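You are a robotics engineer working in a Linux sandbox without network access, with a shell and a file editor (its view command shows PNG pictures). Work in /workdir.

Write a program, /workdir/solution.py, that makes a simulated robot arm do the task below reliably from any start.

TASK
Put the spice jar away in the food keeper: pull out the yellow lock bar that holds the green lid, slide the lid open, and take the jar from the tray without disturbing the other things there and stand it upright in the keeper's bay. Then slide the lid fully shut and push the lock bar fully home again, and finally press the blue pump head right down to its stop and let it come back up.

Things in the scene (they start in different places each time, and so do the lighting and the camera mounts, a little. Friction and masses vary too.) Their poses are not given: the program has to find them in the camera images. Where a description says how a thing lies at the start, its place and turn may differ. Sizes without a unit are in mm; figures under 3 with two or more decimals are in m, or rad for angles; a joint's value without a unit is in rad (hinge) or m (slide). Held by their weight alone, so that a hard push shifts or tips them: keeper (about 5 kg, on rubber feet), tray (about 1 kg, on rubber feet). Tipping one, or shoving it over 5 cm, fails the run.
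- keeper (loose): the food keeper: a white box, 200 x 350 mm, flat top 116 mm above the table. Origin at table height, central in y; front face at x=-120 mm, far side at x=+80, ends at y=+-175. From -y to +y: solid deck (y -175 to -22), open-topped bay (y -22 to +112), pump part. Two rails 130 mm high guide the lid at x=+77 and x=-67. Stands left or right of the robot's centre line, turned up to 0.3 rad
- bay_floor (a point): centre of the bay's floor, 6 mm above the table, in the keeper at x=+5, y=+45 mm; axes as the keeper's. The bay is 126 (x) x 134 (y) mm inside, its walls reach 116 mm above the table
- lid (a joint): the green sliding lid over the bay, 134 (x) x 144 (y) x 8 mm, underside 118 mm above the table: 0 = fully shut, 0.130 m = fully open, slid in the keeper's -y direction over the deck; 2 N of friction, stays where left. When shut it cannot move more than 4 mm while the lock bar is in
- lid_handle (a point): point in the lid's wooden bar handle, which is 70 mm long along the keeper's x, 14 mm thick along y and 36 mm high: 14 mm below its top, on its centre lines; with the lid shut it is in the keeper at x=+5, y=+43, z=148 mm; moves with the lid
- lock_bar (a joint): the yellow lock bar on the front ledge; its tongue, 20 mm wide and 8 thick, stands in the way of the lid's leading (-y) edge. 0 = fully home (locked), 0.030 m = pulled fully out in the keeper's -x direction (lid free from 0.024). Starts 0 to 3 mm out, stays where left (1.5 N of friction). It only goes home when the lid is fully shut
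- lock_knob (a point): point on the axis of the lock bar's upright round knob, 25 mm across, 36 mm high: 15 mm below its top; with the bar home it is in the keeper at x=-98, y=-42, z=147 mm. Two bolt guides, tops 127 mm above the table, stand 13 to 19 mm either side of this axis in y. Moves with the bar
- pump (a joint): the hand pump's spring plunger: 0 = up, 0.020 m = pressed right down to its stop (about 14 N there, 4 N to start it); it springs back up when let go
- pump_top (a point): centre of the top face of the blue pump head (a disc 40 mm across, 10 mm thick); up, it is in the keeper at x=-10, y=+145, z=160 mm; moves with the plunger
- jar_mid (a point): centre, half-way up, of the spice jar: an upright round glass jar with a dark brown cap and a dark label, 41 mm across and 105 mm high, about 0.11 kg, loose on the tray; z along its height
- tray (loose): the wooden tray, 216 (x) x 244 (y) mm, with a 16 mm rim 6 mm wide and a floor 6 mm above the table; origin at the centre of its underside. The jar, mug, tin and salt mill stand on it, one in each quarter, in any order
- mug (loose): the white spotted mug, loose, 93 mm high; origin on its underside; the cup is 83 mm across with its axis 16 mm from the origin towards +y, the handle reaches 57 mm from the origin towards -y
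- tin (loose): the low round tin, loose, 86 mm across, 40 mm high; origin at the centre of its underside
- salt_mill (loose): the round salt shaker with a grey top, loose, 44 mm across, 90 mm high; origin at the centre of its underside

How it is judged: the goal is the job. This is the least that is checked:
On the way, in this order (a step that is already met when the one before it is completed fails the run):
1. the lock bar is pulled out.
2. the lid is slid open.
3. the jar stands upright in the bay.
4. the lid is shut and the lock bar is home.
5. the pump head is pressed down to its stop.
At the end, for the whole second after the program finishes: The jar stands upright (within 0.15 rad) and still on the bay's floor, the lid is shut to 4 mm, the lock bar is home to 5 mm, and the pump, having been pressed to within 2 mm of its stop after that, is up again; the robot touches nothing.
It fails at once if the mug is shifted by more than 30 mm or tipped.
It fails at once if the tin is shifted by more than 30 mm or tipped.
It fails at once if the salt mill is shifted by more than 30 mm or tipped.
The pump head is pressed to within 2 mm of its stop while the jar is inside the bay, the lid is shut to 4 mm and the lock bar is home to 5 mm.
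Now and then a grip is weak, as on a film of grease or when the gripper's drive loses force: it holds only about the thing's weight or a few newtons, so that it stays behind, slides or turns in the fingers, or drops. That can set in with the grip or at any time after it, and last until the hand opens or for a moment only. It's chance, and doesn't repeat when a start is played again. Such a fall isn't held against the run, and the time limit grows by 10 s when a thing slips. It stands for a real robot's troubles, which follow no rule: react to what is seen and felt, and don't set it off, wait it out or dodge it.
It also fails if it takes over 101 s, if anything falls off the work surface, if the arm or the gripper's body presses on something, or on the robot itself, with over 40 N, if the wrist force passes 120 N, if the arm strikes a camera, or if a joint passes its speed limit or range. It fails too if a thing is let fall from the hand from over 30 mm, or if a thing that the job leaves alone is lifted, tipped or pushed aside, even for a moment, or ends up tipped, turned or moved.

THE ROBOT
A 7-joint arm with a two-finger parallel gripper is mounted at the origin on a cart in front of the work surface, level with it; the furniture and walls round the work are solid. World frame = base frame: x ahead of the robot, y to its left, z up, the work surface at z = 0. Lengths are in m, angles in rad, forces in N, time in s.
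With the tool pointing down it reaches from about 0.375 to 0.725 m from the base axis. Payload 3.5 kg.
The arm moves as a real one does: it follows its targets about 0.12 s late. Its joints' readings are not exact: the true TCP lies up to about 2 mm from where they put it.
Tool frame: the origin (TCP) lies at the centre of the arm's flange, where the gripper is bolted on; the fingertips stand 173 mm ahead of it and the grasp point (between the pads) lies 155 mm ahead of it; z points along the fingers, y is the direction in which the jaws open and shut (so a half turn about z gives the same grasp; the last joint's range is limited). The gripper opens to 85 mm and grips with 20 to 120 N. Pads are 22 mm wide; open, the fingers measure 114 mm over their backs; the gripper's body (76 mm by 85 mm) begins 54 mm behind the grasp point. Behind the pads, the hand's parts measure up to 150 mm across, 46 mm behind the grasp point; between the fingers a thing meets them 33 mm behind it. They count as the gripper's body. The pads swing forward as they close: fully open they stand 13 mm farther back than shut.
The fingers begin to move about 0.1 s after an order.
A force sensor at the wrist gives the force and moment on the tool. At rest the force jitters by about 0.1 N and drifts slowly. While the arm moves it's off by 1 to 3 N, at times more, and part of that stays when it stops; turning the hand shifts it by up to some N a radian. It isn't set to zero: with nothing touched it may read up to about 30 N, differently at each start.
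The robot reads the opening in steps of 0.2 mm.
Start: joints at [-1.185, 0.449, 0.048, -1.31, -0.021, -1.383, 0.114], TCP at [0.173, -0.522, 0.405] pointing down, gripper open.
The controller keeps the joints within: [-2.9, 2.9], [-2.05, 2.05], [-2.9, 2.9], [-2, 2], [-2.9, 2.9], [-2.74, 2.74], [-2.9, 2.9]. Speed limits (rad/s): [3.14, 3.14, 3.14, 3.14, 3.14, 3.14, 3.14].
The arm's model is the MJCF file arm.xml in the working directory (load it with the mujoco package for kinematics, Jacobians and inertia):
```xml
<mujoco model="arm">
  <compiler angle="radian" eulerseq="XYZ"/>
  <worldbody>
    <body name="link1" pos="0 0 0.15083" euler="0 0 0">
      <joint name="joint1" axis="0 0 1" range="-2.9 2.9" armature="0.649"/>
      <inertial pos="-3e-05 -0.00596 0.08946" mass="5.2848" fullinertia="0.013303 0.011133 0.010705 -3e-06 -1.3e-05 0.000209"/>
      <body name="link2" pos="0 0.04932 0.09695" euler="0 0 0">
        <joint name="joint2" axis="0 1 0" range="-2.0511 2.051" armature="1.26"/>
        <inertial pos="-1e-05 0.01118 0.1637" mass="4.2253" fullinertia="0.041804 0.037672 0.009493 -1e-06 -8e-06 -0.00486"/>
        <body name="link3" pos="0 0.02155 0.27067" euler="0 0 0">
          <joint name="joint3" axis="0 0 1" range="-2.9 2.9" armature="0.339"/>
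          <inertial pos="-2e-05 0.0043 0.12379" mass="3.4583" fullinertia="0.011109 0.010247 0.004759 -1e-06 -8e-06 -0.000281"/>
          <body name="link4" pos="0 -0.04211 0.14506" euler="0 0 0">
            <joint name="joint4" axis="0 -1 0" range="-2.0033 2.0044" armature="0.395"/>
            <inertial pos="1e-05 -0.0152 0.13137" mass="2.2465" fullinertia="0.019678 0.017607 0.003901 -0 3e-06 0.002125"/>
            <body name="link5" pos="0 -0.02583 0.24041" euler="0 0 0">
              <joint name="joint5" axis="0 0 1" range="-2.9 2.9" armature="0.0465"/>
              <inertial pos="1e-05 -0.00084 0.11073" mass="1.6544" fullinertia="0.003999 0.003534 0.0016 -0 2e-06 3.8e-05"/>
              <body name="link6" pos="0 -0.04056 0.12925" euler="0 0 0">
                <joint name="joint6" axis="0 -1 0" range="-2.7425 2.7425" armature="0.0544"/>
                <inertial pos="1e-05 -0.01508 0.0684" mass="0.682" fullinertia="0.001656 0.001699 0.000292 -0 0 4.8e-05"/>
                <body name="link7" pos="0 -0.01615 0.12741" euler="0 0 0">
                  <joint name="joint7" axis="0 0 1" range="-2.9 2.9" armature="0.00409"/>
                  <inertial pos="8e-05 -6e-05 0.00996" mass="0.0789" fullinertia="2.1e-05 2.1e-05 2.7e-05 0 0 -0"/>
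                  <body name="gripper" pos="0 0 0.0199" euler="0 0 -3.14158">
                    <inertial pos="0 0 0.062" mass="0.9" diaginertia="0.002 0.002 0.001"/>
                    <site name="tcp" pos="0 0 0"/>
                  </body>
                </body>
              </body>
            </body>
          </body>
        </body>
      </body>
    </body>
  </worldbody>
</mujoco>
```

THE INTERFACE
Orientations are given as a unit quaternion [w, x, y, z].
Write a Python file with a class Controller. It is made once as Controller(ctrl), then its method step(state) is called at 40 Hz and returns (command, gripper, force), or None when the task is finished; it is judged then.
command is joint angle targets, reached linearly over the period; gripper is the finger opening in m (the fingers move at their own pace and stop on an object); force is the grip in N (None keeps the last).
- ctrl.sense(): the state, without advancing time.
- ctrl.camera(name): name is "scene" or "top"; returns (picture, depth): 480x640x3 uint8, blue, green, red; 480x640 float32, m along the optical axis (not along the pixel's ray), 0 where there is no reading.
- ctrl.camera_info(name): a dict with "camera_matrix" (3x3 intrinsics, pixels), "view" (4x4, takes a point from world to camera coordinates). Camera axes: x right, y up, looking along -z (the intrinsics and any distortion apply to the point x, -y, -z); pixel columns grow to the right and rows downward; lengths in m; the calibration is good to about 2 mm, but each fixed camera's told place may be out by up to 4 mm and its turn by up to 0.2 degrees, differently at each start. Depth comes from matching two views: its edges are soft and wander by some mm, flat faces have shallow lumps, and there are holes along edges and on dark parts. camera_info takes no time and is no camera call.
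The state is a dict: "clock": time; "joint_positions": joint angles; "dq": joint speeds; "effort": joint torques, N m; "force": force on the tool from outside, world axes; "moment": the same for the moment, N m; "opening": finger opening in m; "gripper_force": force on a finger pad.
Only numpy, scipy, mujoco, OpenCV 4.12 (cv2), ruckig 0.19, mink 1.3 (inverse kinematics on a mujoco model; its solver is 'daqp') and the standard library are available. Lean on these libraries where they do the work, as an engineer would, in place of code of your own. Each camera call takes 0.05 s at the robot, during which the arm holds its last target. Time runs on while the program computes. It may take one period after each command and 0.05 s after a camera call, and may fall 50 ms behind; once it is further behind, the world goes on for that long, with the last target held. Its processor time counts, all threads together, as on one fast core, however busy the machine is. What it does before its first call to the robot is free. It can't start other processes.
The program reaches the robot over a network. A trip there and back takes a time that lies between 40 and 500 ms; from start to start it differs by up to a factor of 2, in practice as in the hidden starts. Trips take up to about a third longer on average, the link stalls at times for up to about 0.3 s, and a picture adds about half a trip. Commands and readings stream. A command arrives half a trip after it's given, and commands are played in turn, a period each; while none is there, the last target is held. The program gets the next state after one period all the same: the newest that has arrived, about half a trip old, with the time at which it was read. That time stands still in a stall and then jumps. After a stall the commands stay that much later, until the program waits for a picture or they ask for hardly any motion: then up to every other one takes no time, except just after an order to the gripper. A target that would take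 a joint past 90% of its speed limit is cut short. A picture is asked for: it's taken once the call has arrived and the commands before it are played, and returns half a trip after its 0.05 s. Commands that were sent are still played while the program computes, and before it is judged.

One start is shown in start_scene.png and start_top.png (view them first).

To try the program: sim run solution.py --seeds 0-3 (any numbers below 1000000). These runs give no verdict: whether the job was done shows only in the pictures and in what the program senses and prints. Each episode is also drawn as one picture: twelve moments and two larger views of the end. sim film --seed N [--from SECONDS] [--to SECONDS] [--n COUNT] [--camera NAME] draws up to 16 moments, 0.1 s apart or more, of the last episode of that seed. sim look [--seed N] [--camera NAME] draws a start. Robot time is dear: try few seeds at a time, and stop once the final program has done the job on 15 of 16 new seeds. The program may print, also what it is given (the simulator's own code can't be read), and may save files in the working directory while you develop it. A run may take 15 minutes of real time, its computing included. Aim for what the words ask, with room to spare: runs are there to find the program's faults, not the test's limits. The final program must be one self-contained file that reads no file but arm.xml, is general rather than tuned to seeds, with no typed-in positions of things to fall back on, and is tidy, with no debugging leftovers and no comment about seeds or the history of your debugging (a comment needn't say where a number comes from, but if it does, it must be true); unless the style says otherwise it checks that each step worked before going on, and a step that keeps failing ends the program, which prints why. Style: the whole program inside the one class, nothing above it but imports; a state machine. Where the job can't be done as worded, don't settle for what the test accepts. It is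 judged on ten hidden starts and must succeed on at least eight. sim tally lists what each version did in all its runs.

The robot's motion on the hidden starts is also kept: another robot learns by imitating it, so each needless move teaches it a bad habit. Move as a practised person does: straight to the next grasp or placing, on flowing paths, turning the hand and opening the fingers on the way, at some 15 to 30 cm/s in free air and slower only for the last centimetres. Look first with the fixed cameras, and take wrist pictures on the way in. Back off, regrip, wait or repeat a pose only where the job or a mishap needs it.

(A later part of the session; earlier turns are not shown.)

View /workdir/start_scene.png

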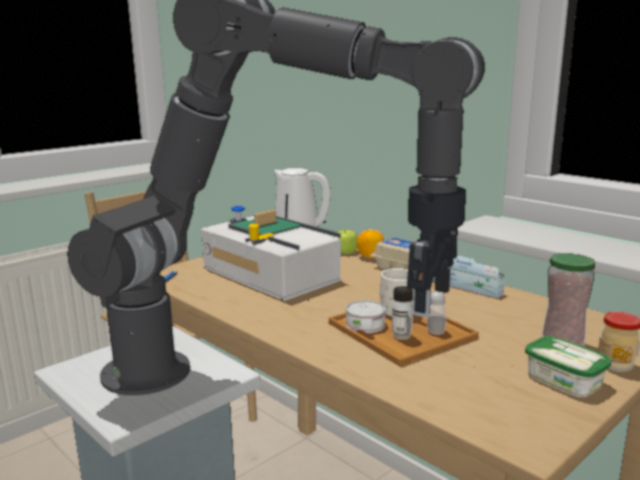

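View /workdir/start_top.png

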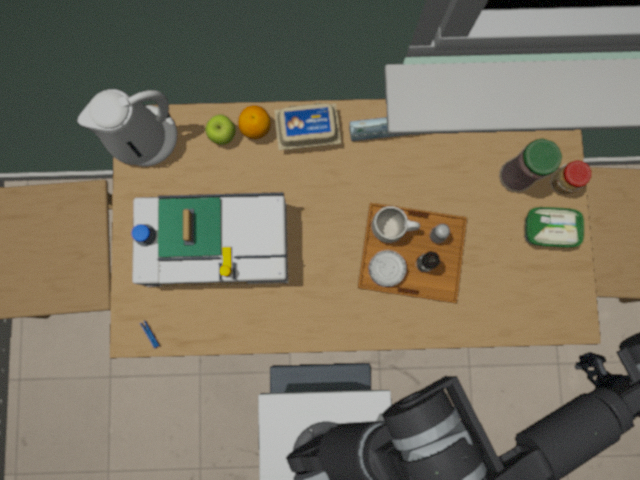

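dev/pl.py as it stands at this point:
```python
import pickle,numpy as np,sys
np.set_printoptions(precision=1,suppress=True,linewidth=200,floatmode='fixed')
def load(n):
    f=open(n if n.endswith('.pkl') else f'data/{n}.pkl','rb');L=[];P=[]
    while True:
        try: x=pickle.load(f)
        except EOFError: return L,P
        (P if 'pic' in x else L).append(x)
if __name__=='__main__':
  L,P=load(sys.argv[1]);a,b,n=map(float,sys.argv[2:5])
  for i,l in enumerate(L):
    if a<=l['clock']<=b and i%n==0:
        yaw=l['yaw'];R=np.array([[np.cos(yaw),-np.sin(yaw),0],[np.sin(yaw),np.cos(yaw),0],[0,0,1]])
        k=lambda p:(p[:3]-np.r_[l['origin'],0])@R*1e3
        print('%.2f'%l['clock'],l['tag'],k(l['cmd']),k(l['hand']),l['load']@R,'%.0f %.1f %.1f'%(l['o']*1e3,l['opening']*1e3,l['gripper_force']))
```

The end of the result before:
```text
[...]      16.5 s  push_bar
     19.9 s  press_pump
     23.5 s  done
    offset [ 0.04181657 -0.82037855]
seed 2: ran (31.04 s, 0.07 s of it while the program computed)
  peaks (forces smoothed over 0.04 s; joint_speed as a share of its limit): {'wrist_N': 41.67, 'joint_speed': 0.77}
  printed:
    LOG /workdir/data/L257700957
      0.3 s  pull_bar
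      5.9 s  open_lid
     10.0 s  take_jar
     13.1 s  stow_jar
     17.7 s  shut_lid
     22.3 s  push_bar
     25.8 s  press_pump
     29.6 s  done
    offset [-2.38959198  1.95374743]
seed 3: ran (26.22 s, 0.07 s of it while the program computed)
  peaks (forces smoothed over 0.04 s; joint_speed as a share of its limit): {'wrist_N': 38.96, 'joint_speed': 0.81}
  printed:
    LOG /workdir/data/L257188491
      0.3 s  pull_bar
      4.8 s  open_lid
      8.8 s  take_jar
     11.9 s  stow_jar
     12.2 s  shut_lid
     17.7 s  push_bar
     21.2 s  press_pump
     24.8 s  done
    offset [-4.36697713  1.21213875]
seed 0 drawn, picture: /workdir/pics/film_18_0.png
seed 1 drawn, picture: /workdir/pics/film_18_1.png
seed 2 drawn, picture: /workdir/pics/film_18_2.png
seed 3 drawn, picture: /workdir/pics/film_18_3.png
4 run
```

```bash
cd /workdir; python dev/pl.py L256703726 12 13 3; echo; python dev/pl.py L257700957 4 30 5
```

View /workdir/pics/film_18_2.png

```text
12.01 take_jar [  72.1 -432.3   94.5] [  72.3 -427.8  141.9] [-0.3  0.2 -1.1] 68 68.0 0.0
12.09 take_jar [  72.1 -432.3   92.2] [  73.1 -432.2  124.3] [ 0.3  1.1 -0.4] 68 68.0 0.0
12.17 take_jar [  72.1 -432.3   92.0] [  73.3 -433.2  111.1] [-0.3  0.9 -1.1] 68 68.0 0.0
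12.24 take_jar [  72.1 -432.3   92.0] [  73.3 -433.3  101.7] [-0.3  1.7 -0.6] 0 68.0 0.0
12.31 take_jar [  72.1 -432.3   92.0] [  72.9 -433.6   96.9] [-0.3  1.2 -0.2] 0 68.0 0.0
12.38 take_jar [  72.1 -432.3   92.0] [  72.7 -433.9   94.5] [-0.6  1.4  0.1] 0 68.0 0.0
12.47 take_jar [  72.1 -432.3   92.0] [  72.6 -433.6   93.5] [-0.6  1.5  0.3] 0 58.5 0.0
12.53 take_jar [  72.1 -432.3   92.0] [  72.5 -433.3   93.1] [-0.4  1.4  0.2] 0 50.0 0.0
12.62 stow_jar [  72.1 -432.3   92.0] [  72.6 -432.9   93.0] [-0.6  1.4  4.8] 0 39.9 30.7
12.69 stow_jar [  72.3 -432.5   92.3] [  72.6 -432.8   93.0] [-0.3  0.9  4.4] 55 39.9 30.9
12.76 stow_jar [  72.6 -432.8   92.9] [  72.6 -432.9   93.0] [-0.2  1.0  5.6] 55 39.9 30.9
12.83 shut_lid [  72.7 -432.9   93.0] [  72.6 -432.8   93.0] [-0.3  1.0  6.7] 55 39.9 31.0
12.92 shut_lid [  72.7 -432.9   94.0] [  72.2 -432.7   92.5] [-0.4  1.1  0.1] 55 47.1 0.0
12.99 shut_lid [  72.7 -432.9   98.3] [  72.1 -432.7   92.2] [-0.2  1.0  0.5] 55 54.9 0.0

4.05 pull_bar [-102.7  -42.0  153.0] [-103.9  -40.1  155.1] [ 0.6 -0.2 -0.7] 0 54.9 0.0
4.18 pull_bar [-102.7  -42.0  153.0] [-103.6  -40.6  153.9] [-0.1  0.0 -0.3] 0 41.8 0.0
4.31 pull_bar [-102.7  -42.0  153.0] [-102.8  -41.1  153.7] [-1.6  1.3  7.6] 0 23.9 32.5
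4.43 pull_bar [-104.7  -42.0  153.0] [-102.8  -41.1  153.7] [-0.7  1.3  7.3] 0 23.9 31.9
4.55 pull_bar [-113.5  -42.0  153.0] [-102.8  -41.1  153.7] [-0.5  1.3  7.0] 0 23.9 31.9
4.68 pull_bar [-120.7  -42.0  153.0] [-103.2  -41.2  153.5] [ 2.2  3.1 12.2] 0 23.9 32.4
4.81 pull_bar [-123.9  -42.0  153.0] [-110.2  -41.2  153.5] [ 2.4  2.7 11.4] 0 23.9 32.4
4.93 pull_bar [-127.1  -42.0  153.0] [-117.3  -41.3  153.5] [ 1.5  3.1 10.3] 0 23.9 32.3
5.04 pull_bar [-130.2  -42.0  153.0] [-120.7  -41.3  153.5] [ 1.3  3.3 10.3] 0 23.9 32.3
5.16 pull_bar [-132.0  -42.0  153.0] [-123.7  -41.3  153.5] [ 1.6  3.4 10.5] 0 23.9 32.3
5.31 pull_bar [-134.5  -42.0  153.0] [-127.3  -41.3  153.5] [1.6 3.9 9.9] 0 23.9 32.2
5.42 pull_bar [-137.6  -42.0  153.0] [-129.3  -41.3  153.5] [ 1.7  3.9 10.4] 0 23.9 32.2
5.55 pull_bar [-139.5  -42.0  153.0] [-131.3  -41.4  153.5] [4.5 3.9 7.3] 0 23.9 31.9
5.67 pull_bar [-139.8  -42.0  153.0] [-131.6  -41.5  153.6] [12.5  7.8 -0.3] 55 23.9 31.4
5.80 pull_bar [-132.9  -41.6  153.5] [-131.8  -41.6  153.6] [17.3 11.3 -4.6] 55 23.9 31.2
5.93 open_lid [-131.6  -41.5  154.0] [-132.6  -42.1  153.4] [ 6.2  2.7 -1.0] 55 27.6 2.6
6.05 open_lid [-131.6  -41.5  161.4] [-135.3  -43.6  152.4] [-0.9  0.6 -0.1] 55 44.7 0.0
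6.17 open_lid [-131.3  -41.3  178.4] [-130.3  -43.3  153.7] [ 1.1 -0.2 -0.3] 55 54.9 0.0
6.29 open_lid [-126.7  -38.5  194.3] [-131.6  -42.7  158.6] [ 0.1 -0.1 -1.3] 55 54.9 0.0
6.42 open_lid [-113.4  -30.5  199.8] [-131.2  -41.8  175.3] [ 0.3 -0.3 -0.8] 55 54.9 0.0
6.54 open_lid [-92.9 -18.1 200.0] [-128.4  -39.2  190.3] [ 1.1 -0.0 -1.0] 55 54.9 0.0
6.68 open_lid [-70.9  -4.8 200.0] [-115.7  -30.9  199.9] [-0.2  1.0 -0.9] 55 54.9 0.0
6.80 open_lid [-48.9   8.6 200.0] [-98.6 -20.0 201.0] [1.0 1.3 0.2] 55 54.9 0.0
6.92 open_lid [-27.1  21.8 200.0] [-77.3  -6.7 201.1] [0.3 0.0 0.9] 55 54.9 0.0
7.06 open_lid [ -9.5  32.4 198.0] [-54.2   8.0 201.0] [-0.6  0.3 -0.3] 55 54.9 0.0
7.18 open_lid [ -0.4  37.9 186.0] [-32.5  21.3 200.9] [-0.1  0.0 -0.4] 55 54.9 0.0
7.31 open_lid [  1.4  39.0 167.8] [-12.9  32.3 198.6] [-0.3  0.7 -0.0] 55 54.9 0.0
7.42 open_lid [  1.4  39.0 155.2] [ -2.6  36.3 188.8] [-0.1 -0.8 -0.5] 55 54.9 0.0
7.55 open_lid [  1.4  39.0 153.0] [  1.5  39.6 173.3] [ 0.3  0.8 -0.1] 55 54.9 0.0
7.67 open_lid [  1.4  39.0 153.0] [  1.7  39.3 159.1] [-0.1  0.3 -1.0] 0 54.9 0.0
7.81 open_lid [  1.4  39.0 153.0] [  1.8  38.9 154.3] [-0.6  0.4 -0.7] 0 54.9 0.0
7.93 open_lid [  1.4  39.0 153.0] [  2.0  38.8 153.7] [-0.6  0.4 -0.6] 0 41.8 0.0
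8.06 open_lid [  1.4  39.0 153.0] [  2.0  38.9 153.4] [-1.4  3.9  1.5] 0 23.0 1.0
8.18 open_lid [  1.4  39.0 153.0] [  1.6  39.8 153.5] [0.1 1.1 1.1] 0 13.5 33.1
8.30 open_lid [  1.4  35.6 153.0] [  1.6  39.7 153.5] [0.2 1.2 1.7] 0 13.5 33.2
8.43 open_lid [  1.4  21.1 153.0] [  1.6  39.7 153.5] [1.2 2.3 4.3] 0 13.5 33.5
8.56 open_lid [  1.4   1.2 153.0] [  1.5  38.0 153.3] [ 4.0  4.3 13.7] 0 13.5 35.0
8.68 open_lid [  1.4 -18.8 153.0] [  1.5  25.4 153.3] [ 3.5  4.3 13.9] 0 13.5 35.0
8.81 open_lid [  1.4 -38.8 153.0] [  1.6   6.3 153.3] [ 1.9  3.2 13.7] 0 13.5 34.9
8.93 open_lid [  1.4 -58.7 153.0] [  1.6 -13.8 153.3] [ 0.4  3.8 13.1] 0 13.5 34.9
9.06 open_lid [  1.4 -74.7 153.0] [  1.7 -34.0 153.3] [ 0.4  3.1 13.8] 0 13.5 34.9
9.18 open_lid [  1.4 -80.6 153.0] [  1.7 -52.8 153.3] [-0.2  3.6 12.6] 0 13.5 34.9
9.31 open_lid [  1.4 -83.7 153.0] [  1.7 -70.5 153.2] [-0.9  2.4 13.2] 0 13.5 34.9
9.43 open_lid [  1.4 -86.9 153.0] [  1.7 -78.1 153.2] [-0.5  3.2 13.8] 0 13.5 34.9
9.56 open_lid [  1.4 -90.0 153.0] [  1.7 -81.7 153.2] [-0.3  2.6 13.7] 0 13.5 35.0
9.62 open_lid [  1.4 -91.0 153.0] [  1.7 -83.2 153.2] [-0.6  2.6 13.6] 0 13.5 35.0
9.79 open_lid [  1.4 -91.8 153.0] [  1.7 -85.9 153.2] [ 1.0  7.8 12.1] 55 13.5 34.7
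9.93 open_lid [  1.7 -86.2 153.2] [  1.7 -86.0 153.2] [ 2.5 10.6 10.9] 55 13.5 34.6
10.06 take_jar [  1.7 -85.9 154.2] [  1.6 -86.1 153.3] [ 3.2 12.7  8.3] 55 13.5 34.3
10.18 take_jar [  1.7 -85.9 164.0] [  0.1 -90.3 151.9] [-0.5 -1.5 -1.5] 55 29.3 0.0
10.30 take_jar [  2.1 -86.8 181.8] [  0.3 -87.9 152.3] [ 0.1  0.2 -0.6] 55 46.7 0.0
10.43 take_jar [  6.4 -95.8 196.3] [  0.2 -86.2 155.8] [ 0.0 -0.2 -0.6] 68 54.9 0.0
10.56 take_jar [  16.6 -117.4  200.0] [  1.7 -87.3 170.0] [ 0.3 -0.1  0.2] 68 54.9 0.0
10.68 take_jar [  31.0 -147.8  200.0] [  3.1 -89.0 187.1] [-1.2  1.8  0.4] 68 56.4 0.0
10.81 take_jar [  45.9 -179.4  200.0] [  11.1 -103.1  197.2] [-0.4 -0.2  0.2] 68 68.0 0.0
10.93 take_jar [  60.9 -211.1  200.0] [  23.3 -129.2  199.3] [ 0.3 -0.3 -0.2] 68 68.0 0.0
11.05 take_jar [  75.9 -242.7  200.0] [  37.0 -158.0  200.6] [-0.1  0.2  0.8] 68 68.0 0.0
11.17 take_jar [  90.9 -274.3  200.0] [  51.0 -187.4  201.7] [-0.2  0.1 -0.3] 68 68.0 0.0
11.31 take_jar [ 105.8 -306.0  200.0] [  68.0 -223.1  201.8] [ 0.0 -0.6  0.0] 68 68.0 0.0
11.43 take_jar [ 120.8 -337.6  200.0] [  82.9 -254.5  201.8] [0.6 1.6 0.4] 68 68.0 0.0
11.56 take_jar [ 135.8 -369.2  200.0] [  97.8 -285.7  201.8] [ 0.6 -0.2  0.1] 68 68.0 0.0
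11.68 take_jar [ 150.7 -400.9  199.9] [ 111.8 -315.0  201.8] [-0.7 -0.7 -0.5] 68 68.0 0.0
11.81 take_jar [ 165.7 -432.5  194.7] [ 127.8 -348.5  201.8] [ 0.4 -1.1  0.8] 68 68.0 0.0
11.93 take_jar [ 179.9 -462.5  176.5] [ 141.8 -377.9  201.8] [ 0.0  0.4 -0.2] 68 68.0 0.0
12.06 take_jar [ 189.7 -483.1  149.9] [ 158.0 -411.8  200.2] [ 0.0  0.4 -0.5] 68 68.0 0.0
12.18 take_jar [ 193.5 -491.1  122.6] [ 173.0 -443.3  189.6] [ 1.1 -0.2  0.6] 68 68.0 0.0
12.31 take_jar [ 193.8 -491.8  101.1] [ 184.2 -473.1  167.4] [-0.6 -1.7 -0.1] 68 68.0 0.0
12.43 take_jar [ 193.8 -491.8   92.6] [ 191.0 -487.5  142.4] [-0.8  0.6 -0.7] 68 68.0 0.0
12.56 take_jar [ 193.8 -491.8   92.0] [ 194.9 -492.9  116.5] [-0.3  0.5 -0.6] 0 68.0 0.0
12.68 take_jar [ 193.8 -491.8   92.0] [ 194.9 -493.1  100.8] [-0.6  1.0 -0.5] 0 68.0 0.0
12.81 take_jar [ 193.8 -491.8   92.0] [ 194.3 -493.6   94.4] [-0.7  1.0 -0.1] 0 68.0 0.0
12.93 take_jar [ 193.8 -491.8   92.0] [ 194.2 -493.0   93.2] [-0.7  0.8 -0.1] 0 52.4 0.0
13.06 stow_jar [ 193.8 -491.8   92.0] [ 194.2 -492.5   93.1] [-0.3  0.3  5.9] 0 39.9 31.5
13.18 stow_jar [ 193.8 -491.8   95.4] [ 194.2 -492.5   93.1] [-0.5  0.9  3.9] 0 39.9 31.2
13.31 stow_jar [ 193.8 -491.8  110.8] [ 194.2 -492.4   93.1] [-0.5  0.5  5.5] 0 39.9 31.3
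13.43 stow_jar [ 193.8 -491.8  136.6] [ 193.9 -492.4   93.1] [0.8 0.7 3.7] 0 39.9 31.2
13.54 stow_jar [ 193.8 -491.8  164.1] [ 190.4 -492.0   97.6] [-1.1  1.4 -3.6] 0 39.9 30.6
13.68 stow_jar [ 193.1 -490.0  191.6] [ 191.9 -492.6  123.2] [-0.0  0.7 -2.0] 0 39.9 30.7
13.79 stow_jar [ 188.8 -478.0  219.1] [ 192.9 -493.1  146.7] [-0.1 -0.3  0.2] 0 39.9 30.7
13.93 stow_jar [ 179.9 -453.1  246.5] [ 192.6 -492.6  177.8] [0.5 0.2 0.1] 0 39.9 30.7
14.06 stow_jar [ 168.4 -420.8  269.2] [ 189.7 -485.4  205.1] [ 0.2 -0.2  0.4] 0 39.9 30.7
14.18 stow_jar [ 156.6 -387.8  279.0] [ 182.9 -465.7  232.7] [-1.3  0.1 -0.3] 0 39.9 30.7
14.31 stow_jar [ 144.8 -354.8  280.0] [ 174.0 -435.6  259.3] [ 0.9  1.1 -0.7] 0 39.9 30.7
14.43 stow_jar [ 133.0 -321.9  280.0] [ 163.3 -404.7  273.8] [ 0.5 -0.4  0.9] 0 39.9 30.7
14.55 stow_jar [ 121.2 -288.9  280.0] [ 150.1 -371.2  278.6] [-0.9  0.3 -0.8] 0 39.9 30.7
14.68 stow_jar [ 109.4 -256.0  280.0] [ 137.4 -335.3  279.2] [ 0.6 -0.2  0.0] 0 39.9 30.7
14.81 stow_jar [  97.6 -223.0  280.0] [ 125.5 -301.3  279.2] [ 0.3 -0.2 -0.7] 0 39.9 30.7
14.93 stow_jar [  85.9 -190.1  280.0] [ 113.7 -268.3  279.3] [-0.9 -0.6 -0.2] 0 39.9 30.7
15.06 stow_jar [  74.1 -157.1  280.0] [ 101.9 -235.5  279.3] [ 0.1 -0.2  0.5] 0 39.9 30.7
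15.18 stow_jar [  62.3 -124.2  280.0] [  90.1 -202.6  279.3] [-0.1  1.0 -0.7] 0 39.9 30.7
15.31 stow_jar [ 50.5 -91.2 280.0] [  78.3 -169.7  279.3] [ 0.2 -0.8  1.1] 0 39.9 30.7
15.43 stow_jar [ 38.7 -58.2 280.0] [  66.1 -136.9  279.4] [ 0.4 -0.3 -0.5] 0 39.9 30.7
15.55 stow_jar [ 26.9 -25.3 280.0] [  54.8 -106.3  280.3] [0.3 0.1 0.1] 0 39.9 30.7
15.68 stow_jar [ 15.3   7.1 279.0] [ 42.1 -71.0 280.4] [-0.1  0.9  0.5] 0 39.9 30.7
15.81 stow_jar [  6.4  32.1 269.0] [ 30.1 -37.8 280.3] [-0.4  0.1  0.2] 0 39.9 30.7
15.93 stow_jar [  2.1  44.2 246.3] [ 18.1  -4.8 279.8] [0.9 0.5 0.2] 0 39.9 30.7
16.06 stow_jar [  1.4  46.1 218.9] [  7.9  24.0 273.4] [-1.1  0.7  0.3] 0 39.9 30.7
16.18 stow_jar [  1.4  46.1 191.4] [  2.1  42.1 256.8] [-0.4  0.1 -0.0] 0 39.9 30.7
16.31 stow_jar [  1.4  46.1 163.9] [ -0.0  48.0 231.1] [0.2 0.2 0.7] 0 39.9 30.7
16.43 stow_jar [  1.4  46.1 136.4] [ -0.2  48.9 203.8] [-0.4 -0.1 -0.5] 0 39.9 30.7
16.55 stow_jar [  1.4  46.1 113.3] [ -0.4  48.8 178.2] [ 0.1 -0.2 -0.5] 0 39.9 30.7
16.68 stow_jar [  1.4  46.1 102.4] [ -0.5  48.7 148.9] [-1.0  0.2 -0.7] 0 39.9 30.7
16.79 stow_jar [ 1.4 46.1 98.8] [ -0.7  48.5 126.7] [ 0.3  0.1 -0.4] 0 39.9 30.7
16.79 stow_jar [ 1.4 46.1 95.7] [ -0.7  48.5 126.7] [ 0.1  0.0 -0.1] 0 39.9 30.7
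17.06 stow_jar [ 1.4 46.1 92.6] [ -0.3  48.0 102.3] [0.4 0.7 0.6] 0 39.9 30.7
17.18 stow_jar [ 1.4 46.1 90.1] [ 0.5 47.5 99.9] [-0.0  0.1  0.7] 0 39.9 30.7
17.31 stow_jar [ 1.4 46.1 90.0] [ 1.0 46.7 96.3] [0.4 0.6 0.9] 0 39.9 30.7
17.43 stow_jar [ 1.4 46.1 86.9] [ 1.2 46.3 93.1] [0.1 0.6 0.5] 0 39.9 30.7
17.56 stow_jar [ 1.4 46.3 91.0] [ 1.6 46.6 92.8] [-2.3  1.0 17.6] 55 39.9 32.4
17.68 shut_lid [ 1.3 46.4 93.0] [ 2.3 46.7 92.6] [-4.9 -0.5 31.0] 55 39.9 34.0
17.81 shut_lid [ 1.3 46.4 98.2] [ 2.8 46.7 90.3] [0.2 0.6 1.6] 55 50.7 0.0
17.93 shut_lid [  1.3  46.4 116.4] [ 1.7 44.9 90.4] [-0.0  0.3  2.3] 55 54.9 0.0
18.05 shut_lid [  1.3  46.4 143.0] [ 1.2 44.2 92.2] [0.5 0.4 1.6] 55 54.9 0.0
18.17 shut_lid [  1.3  46.4 170.3] [  1.7  44.3 103.5] [0.9 0.2 1.2] 55 54.9 0.0
18.30 shut_lid [  1.3  43.4 191.4] [  2.4  44.5 128.2] [0.3 0.8 2.3] 55 54.9 0.0
18.43 shut_lid [  1.4  33.1 199.5] [  2.5  44.8 157.1] [0.6 1.1 2.7] 55 54.9 0.0
18.56 shut_lid [  1.4  15.7 200.0] [  2.3  44.5 181.4] [0.3 1.4 2.3] 55 54.9 0.0
18.68 shut_lid [  1.4  -4.0 200.0] [  1.9  39.6 195.3] [0.4 0.2 2.0] 55 54.9 0.0
18.80 shut_lid [  1.4 -23.8 200.0] [  2.1  25.8 200.2] [ 0.2 -0.0  0.3] 55 54.9 0.0
18.93 shut_lid [  1.4 -43.6 200.0] [  2.2   5.7 200.8] [-0.5  0.4  0.3] 55 54.9 0.0
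18.97 shut_lid [  1.4 -62.5 200.0] [  2.3   0.4 200.9] [-0.0  0.1 -0.1] 55 54.9 0.0
19.17 shut_lid [  1.4 -75.9 196.6] [  2.3 -31.3 201.1] [-0.6  0.2  0.9] 55 54.9 0.0
19.31 shut_lid [  1.4 -81.4 182.5] [  2.8 -44.4 201.0] [-3.0  4.3 -0.4] 55 54.9 0.0
19.43 shut_lid [  1.4 -81.9 164.5] [  2.1 -56.8 200.9] [-0.7  0.1 -0.4] 55 54.9 0.0
19.56 shut_lid [  1.4 -81.9 154.2] [  2.9 -74.5 198.6] [ 1.4 -0.9  0.2] 55 54.9 0.0
19.68 shut_lid [  1.4 -81.9 153.0] [  2.5 -81.2 188.2] [-1.3 -0.1  0.9] 55 54.9 0.0
19.81 shut_lid [  1.4 -81.9 153.0] [  2.4 -82.8 172.4] [-0.4  1.1 -0.3] 0 54.9 0.0
19.93 shut_lid [  1.4 -81.9 153.0] [  2.0 -82.8 159.9] [-1.1  1.1 -1.0] 0 54.9 0.0
20.06 shut_lid [  1.4 -81.9 153.0] [  2.0 -82.7 154.8] [-0.5  1.1 -0.1] 0 54.5 0.0
20.18 shut_lid [  1.4 -81.9 153.0] [  1.9 -82.5 153.9] [-0.4  1.0 -0.3] 0 38.0 0.0
20.31 shut_lid [  1.4 -81.9 153.0] [  1.8 -82.5 153.5] [-1.6 -2.8  1.9] 0 18.1 0.8
20.43 shut_lid [  1.4 -81.5 153.0] [  1.8 -82.6 153.5] [-0.3 -0.9  3.5] 0 13.5 33.1
20.56 shut_lid [  1.4 -74.1 153.0] [  1.8 -82.4 153.5] [-0.3 -0.9  4.9] 0 13.5 33.1
20.67 shut_lid [  1.4 -56.1 153.0] [  1.8 -82.3 153.5] [-0.3 -1.1  5.7] 0 13.5 33.3
20.79 shut_lid [  1.4 -36.1 153.0] [  1.9 -81.4 153.4] [-3.4  0.3 12.0] 0 13.5 34.3
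20.93 shut_lid [  1.4 -16.1 153.0] [  1.9 -71.7 153.4] [-5.5 -2.7 13.3] 0 13.5 34.4
21.06 shut_lid [  1.4   3.9 153.0] [  1.8 -50.5 153.5] [-2.2 -1.5 12.5] 0 13.5 34.3
21.18 shut_lid [  1.4  23.3 153.0] [  1.8 -30.4 153.5] [-2.9 -2.1 12.4] 0 13.5 34.3
21.30 shut_lid [  1.4  35.1 153.0] [  1.8 -11.7 153.5] [-2.8 -1.0 12.0] 0 13.5 34.3
21.43 shut_lid [  1.4  38.9 153.0] [  1.8   9.7 153.5] [-1.9 -2.3 12.2] 0 13.5 34.3
21.55 shut_lid [  1.4  42.1 153.0] [  1.7  26.1 153.5] [-1.0 -0.9 12.0] 0 13.5 34.3
21.68 shut_lid [  1.4  45.2 153.0] [  1.7  35.9 153.6] [-0.6 -0.8 11.5] 0 13.5 34.2
21.81 shut_lid [  1.4  47.9 153.0] [  1.7  39.3 153.5] [-1.5 -1.8 11.8] 0 13.5 34.3
21.93 shut_lid [  1.4  49.3 153.0] [  1.7  42.6 153.6] [-1.1 -1.5 11.7] 0 13.5 34.2
22.06 shut_lid [  1.4  52.5 153.0] [  1.8  44.3 153.5] [-4.8 -6.4 14.0] 0 13.5 34.6
22.18 shut_lid [  1.6  48.4 153.3] [  1.9  44.3 153.5] [-8.8 -8.7 15.0] 55 13.5 34.7
22.30 push_bar [  1.8  44.3 153.5] [  2.0  44.5 153.5] [-13.2 -15.7  18.8] 55 13.5 35.3
22.43 push_bar [  1.8  44.3 156.9] [  2.0  49.0 152.4] [0.5 0.0 0.6] 55 24.3 0.0
22.56 push_bar [  1.8  44.3 171.0] [  0.1  47.4 151.2] [-0.2  0.9 -0.4] 55 42.9 0.0
22.68 push_bar [ -0.4  42.9 188.8] [  1.5  43.8 153.5] [-0.1  1.0 -0.9] 55 54.9 0.0
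22.81 push_bar [-10.5  36.2 198.9] [  1.6  42.5 165.7] [-0.4  0.9 -0.8] 55 54.9 0.0
22.93 push_bar [-29.3  23.9 200.0] [  1.7  42.9 183.7] [ 0.5  1.5 -0.2] 55 54.9 0.0
23.06 push_bar [-52.0   9.0 200.0] [ -5.1  38.0 197.4] [ 0.6  1.0 -0.2] 55 54.9 0.0
23.18 push_bar [-74.8  -6.0 200.0] [-20.6  27.8 200.8] [ 0.2  0.7 -0.6] 55 54.9 0.0
23.31 push_bar [-97.4 -20.9 200.0] [-43.6  13.1 201.6] [-0.4  0.2  0.6] 55 54.9 0.0
23.43 push_bar [-115.9  -33.0  199.0] [-64.9  -0.7 201.8] [-0.7 -0.6  0.1] 55 54.9 0.0
23.56 push_bar [-125.6  -39.4  189.2] [-89.3 -16.7 201.9] [ 1.1 -0.3 -0.5] 55 54.9 0.0
23.68 push_bar [-127.6  -40.7  171.4] [-110.2  -29.4  201.2] [-0.4 -0.2  0.5] 55 54.9 0.0
23.81 push_bar [-127.6  -40.7  156.8] [-122.5  -36.3  193.8] [-0.8 -1.2  0.2] 55 54.9 0.0
23.93 push_bar [-127.6  -40.7  153.0] [-126.6  -38.8  180.3] [-0.5 -0.8 -0.8] 55 54.9 0.0
24.06 push_bar [-127.6  -40.7  153.0] [-127.7  -39.2  164.0] [-0.1  0.0 -1.3] 0 54.9 0.0
24.18 push_bar [-127.6  -40.7  153.0] [-128.0  -39.6  156.5] [ 0.2  0.4 -1.1] 0 54.9 0.0
24.31 push_bar [-127.6  -40.7  153.0] [-127.9  -39.8  154.3] [-0.1 -0.0 -1.1] 0 44.3 0.0
24.43 push_bar [-127.6  -40.7  153.0] [-128.1  -39.9  153.7] [-2.0 -0.3  0.6] 0 26.8 0.7
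24.55 push_bar [-126.6  -40.7  153.0] [-128.0  -39.9  153.7] [-1.0  0.3  4.6] 0 23.9 31.9
24.68 push_bar [-118.7  -40.7  153.0] [-128.0  -39.9  153.7] [-1.4  0.4  4.9] 0 23.9 32.0
24.81 push_bar [-110.1  -40.7  153.0] [-127.6  -39.9  153.6] [-2.4  0.3 11.1] 0 23.9 32.6
24.93 push_bar [-106.4  -40.7  153.0] [-121.6  -39.8  153.6] [-2.4 -0.9 11.4] 0 23.9 32.6
25.05 push_bar [-103.3  -40.7  153.0] [-113.5  -39.8  153.6] [-2.0 -0.2 11.3] 0 23.9 32.6
25.06 push_bar [-100.2  -40.7  153.0] [-113.0  -39.8  153.6] [-2.0 -0.2 11.5] 0 23.9 32.6
25.31 push_bar [-97.7 -40.7 153.0] [-105.6  -39.7  153.6] [-1.7 -0.4 10.9] 0 23.9 32.6
25.43 push_bar [-95.7 -40.7 153.0] [-103.4  -39.7  153.6] [-2.0 -0.9 11.4] 0 23.9 32.6
25.56 push_bar [-92.6 -40.7 153.0] [-100.9  -39.8  153.6] [-8.4 -0.2 15.7] 0 23.9 33.0
25.68 push_bar [-96.7 -40.2 153.3] [-100.6  -39.7  153.6] [-16.7  -1.4  21.7] 55 23.9 33.8
25.81 press_pump [-100.8  -39.7  153.6] [-100.2  -39.7  153.5] [-27.5  -3.0  30.1] 55 23.9 34.9
25.93 press_pump [-100.8  -39.7  156.9] [-97.4 -39.5 153.3] [ 0.4 -0.3 -0.4] 55 32.3 0.0
26.06 press_pump [-100.8  -39.7  171.1] [-98.8 -41.1 152.2] [-0.3 -0.1 -0.9] 55 50.9 0.0
26.18 press_pump [-99.4 -36.7 188.8] [-101.0  -39.2  153.9] [-0.9  0.6 -1.4] 55 54.9 0.0
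26.29 press_pump [-92.7 -22.7 198.9] [-101.1  -40.8  162.1] [-0.5 -0.0 -2.1] 0 54.9 0.0
26.37 press_pump [-80.4   3.4 200.0] [-100.7  -41.5  172.1] [-0.2  0.2 -1.7] 0 54.9 0.0
26.55 press_pump [-65.5  34.8 200.0] [-94.8 -31.4 195.5] [ 0.0  0.1 -0.2] 0 44.3 0.0
26.68 press_pump [-50.6  66.4 200.0] [-92.7 -22.8 199.9] [-1.2 -1.7 -1.5] 0 24.3 0.0
26.79 press_pump [-35.6  98.0 200.0] [-84.3  -5.7 201.1] [ 0.1 -0.6  1.2] 0 8.0 0.0
26.93 press_pump [-22.6 125.6 199.0] [-68.3  27.4 201.2] [-1.0  0.3 -0.7] 0 0.0 0.0
27.06 press_pump [-14.9 141.8 191.5] [-53.4  58.9 201.2] [0.4 1.2 0.5] 0 0.0 0.0
27.18 press_pump [-12.8 146.2 184.0] [-38.4  90.5 201.2] [ 0.3 -0.4  0.2] 0 0.0 0.0
27.31 press_pump [-12.8 146.3 179.0] [-24.4 120.0 199.9] [-0.5  0.1  1.1] 0 0.0 0.0
27.43 press_pump [-12.8 146.3 174.0] [-17.1 139.0 193.3] [-0.6 -0.4  0.3] 0 0.0 0.0
27.56 press_pump [-12.8 146.3 169.0] [-15.1 146.1 185.6] [ 0.2 -0.8 -0.1] 0 0.0 0.0
27.68 press_pump [-12.8 146.3 164.0] [-13.2 147.0 181.6] [0.4 0.2 0.6] 0 0.0 0.0
27.81 press_pump [-12.8 146.3 159.0] [-12.6 147.3 177.1] [-0.1 -0.4  5.1] 0 0.0 2.3
27.93 press_pump [-12.8 146.3 155.2] [-12.6 147.3 172.0] [-0.2  0.1  7.2] 0 0.0 3.6
28.06 press_pump [-12.8 146.3 155.0] [-12.6 147.3 167.5] [-0.1 -0.3  9.7] 0 0.0 4.7
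28.18 press_pump [-12.8 146.3 155.0] [-12.6 147.3 163.0] [-0.2 -0.1 12.1] 0 0.0 5.8
28.29 press_pump [-12.8 146.3 153.8] [-12.6 147.3 159.8] [-0.2 -0.0 13.4] 0 0.0 6.6
28.36 press_pump [-12.8 146.3 152.5] [-12.6 147.3 159.0] [-0.5  0.2 16.2] 0 0.0 8.3
28.55 press_pump [-12.8 146.3 154.5] [-12.6 147.3 158.9] [-1.6  0.6 23.1] 0 0.0 11.3
28.68 press_pump [-12.8 146.3 163.3] [-12.5 147.3 158.7] [-3.7 -0.5 30.1] 0 0.0 14.9
28.81 press_pump [-12.8 146.3 173.3] [-12.5 147.3 158.9] [-1.3  1.4 20.0] 0 0.0 9.7
28.93 press_pump [-12.8 146.3 183.3] [-12.5 147.2 162.7] [-1.7  2.9 11.1] 0 0.0 5.8
29.06 press_pump [-12.8 146.3 193.3] [-12.5 147.2 170.8] [-1.0  3.5  7.7] 0 0.0 3.7
29.18 press_pump [-12.8 146.3 203.3] [-12.5 146.9 178.8] [-0.3  3.9  3.8] 0 0.0 1.7
29.29 press_pump [-12.8 146.3 211.6] [-13.1 144.0 187.3] [-0.3 -0.2 -0.1] 0 0.0 0.0
29.43 press_pump [-12.8 146.3 213.0] [-11.5 143.9 200.4] [-0.0  0.1 -0.1] 0 0.0 0.0
29.56 press_pump [-12.8 146.3 213.0] [-10.7 143.9 209.6] [ 0.1 -0.1  0.5] 0 0.0 0.0
```

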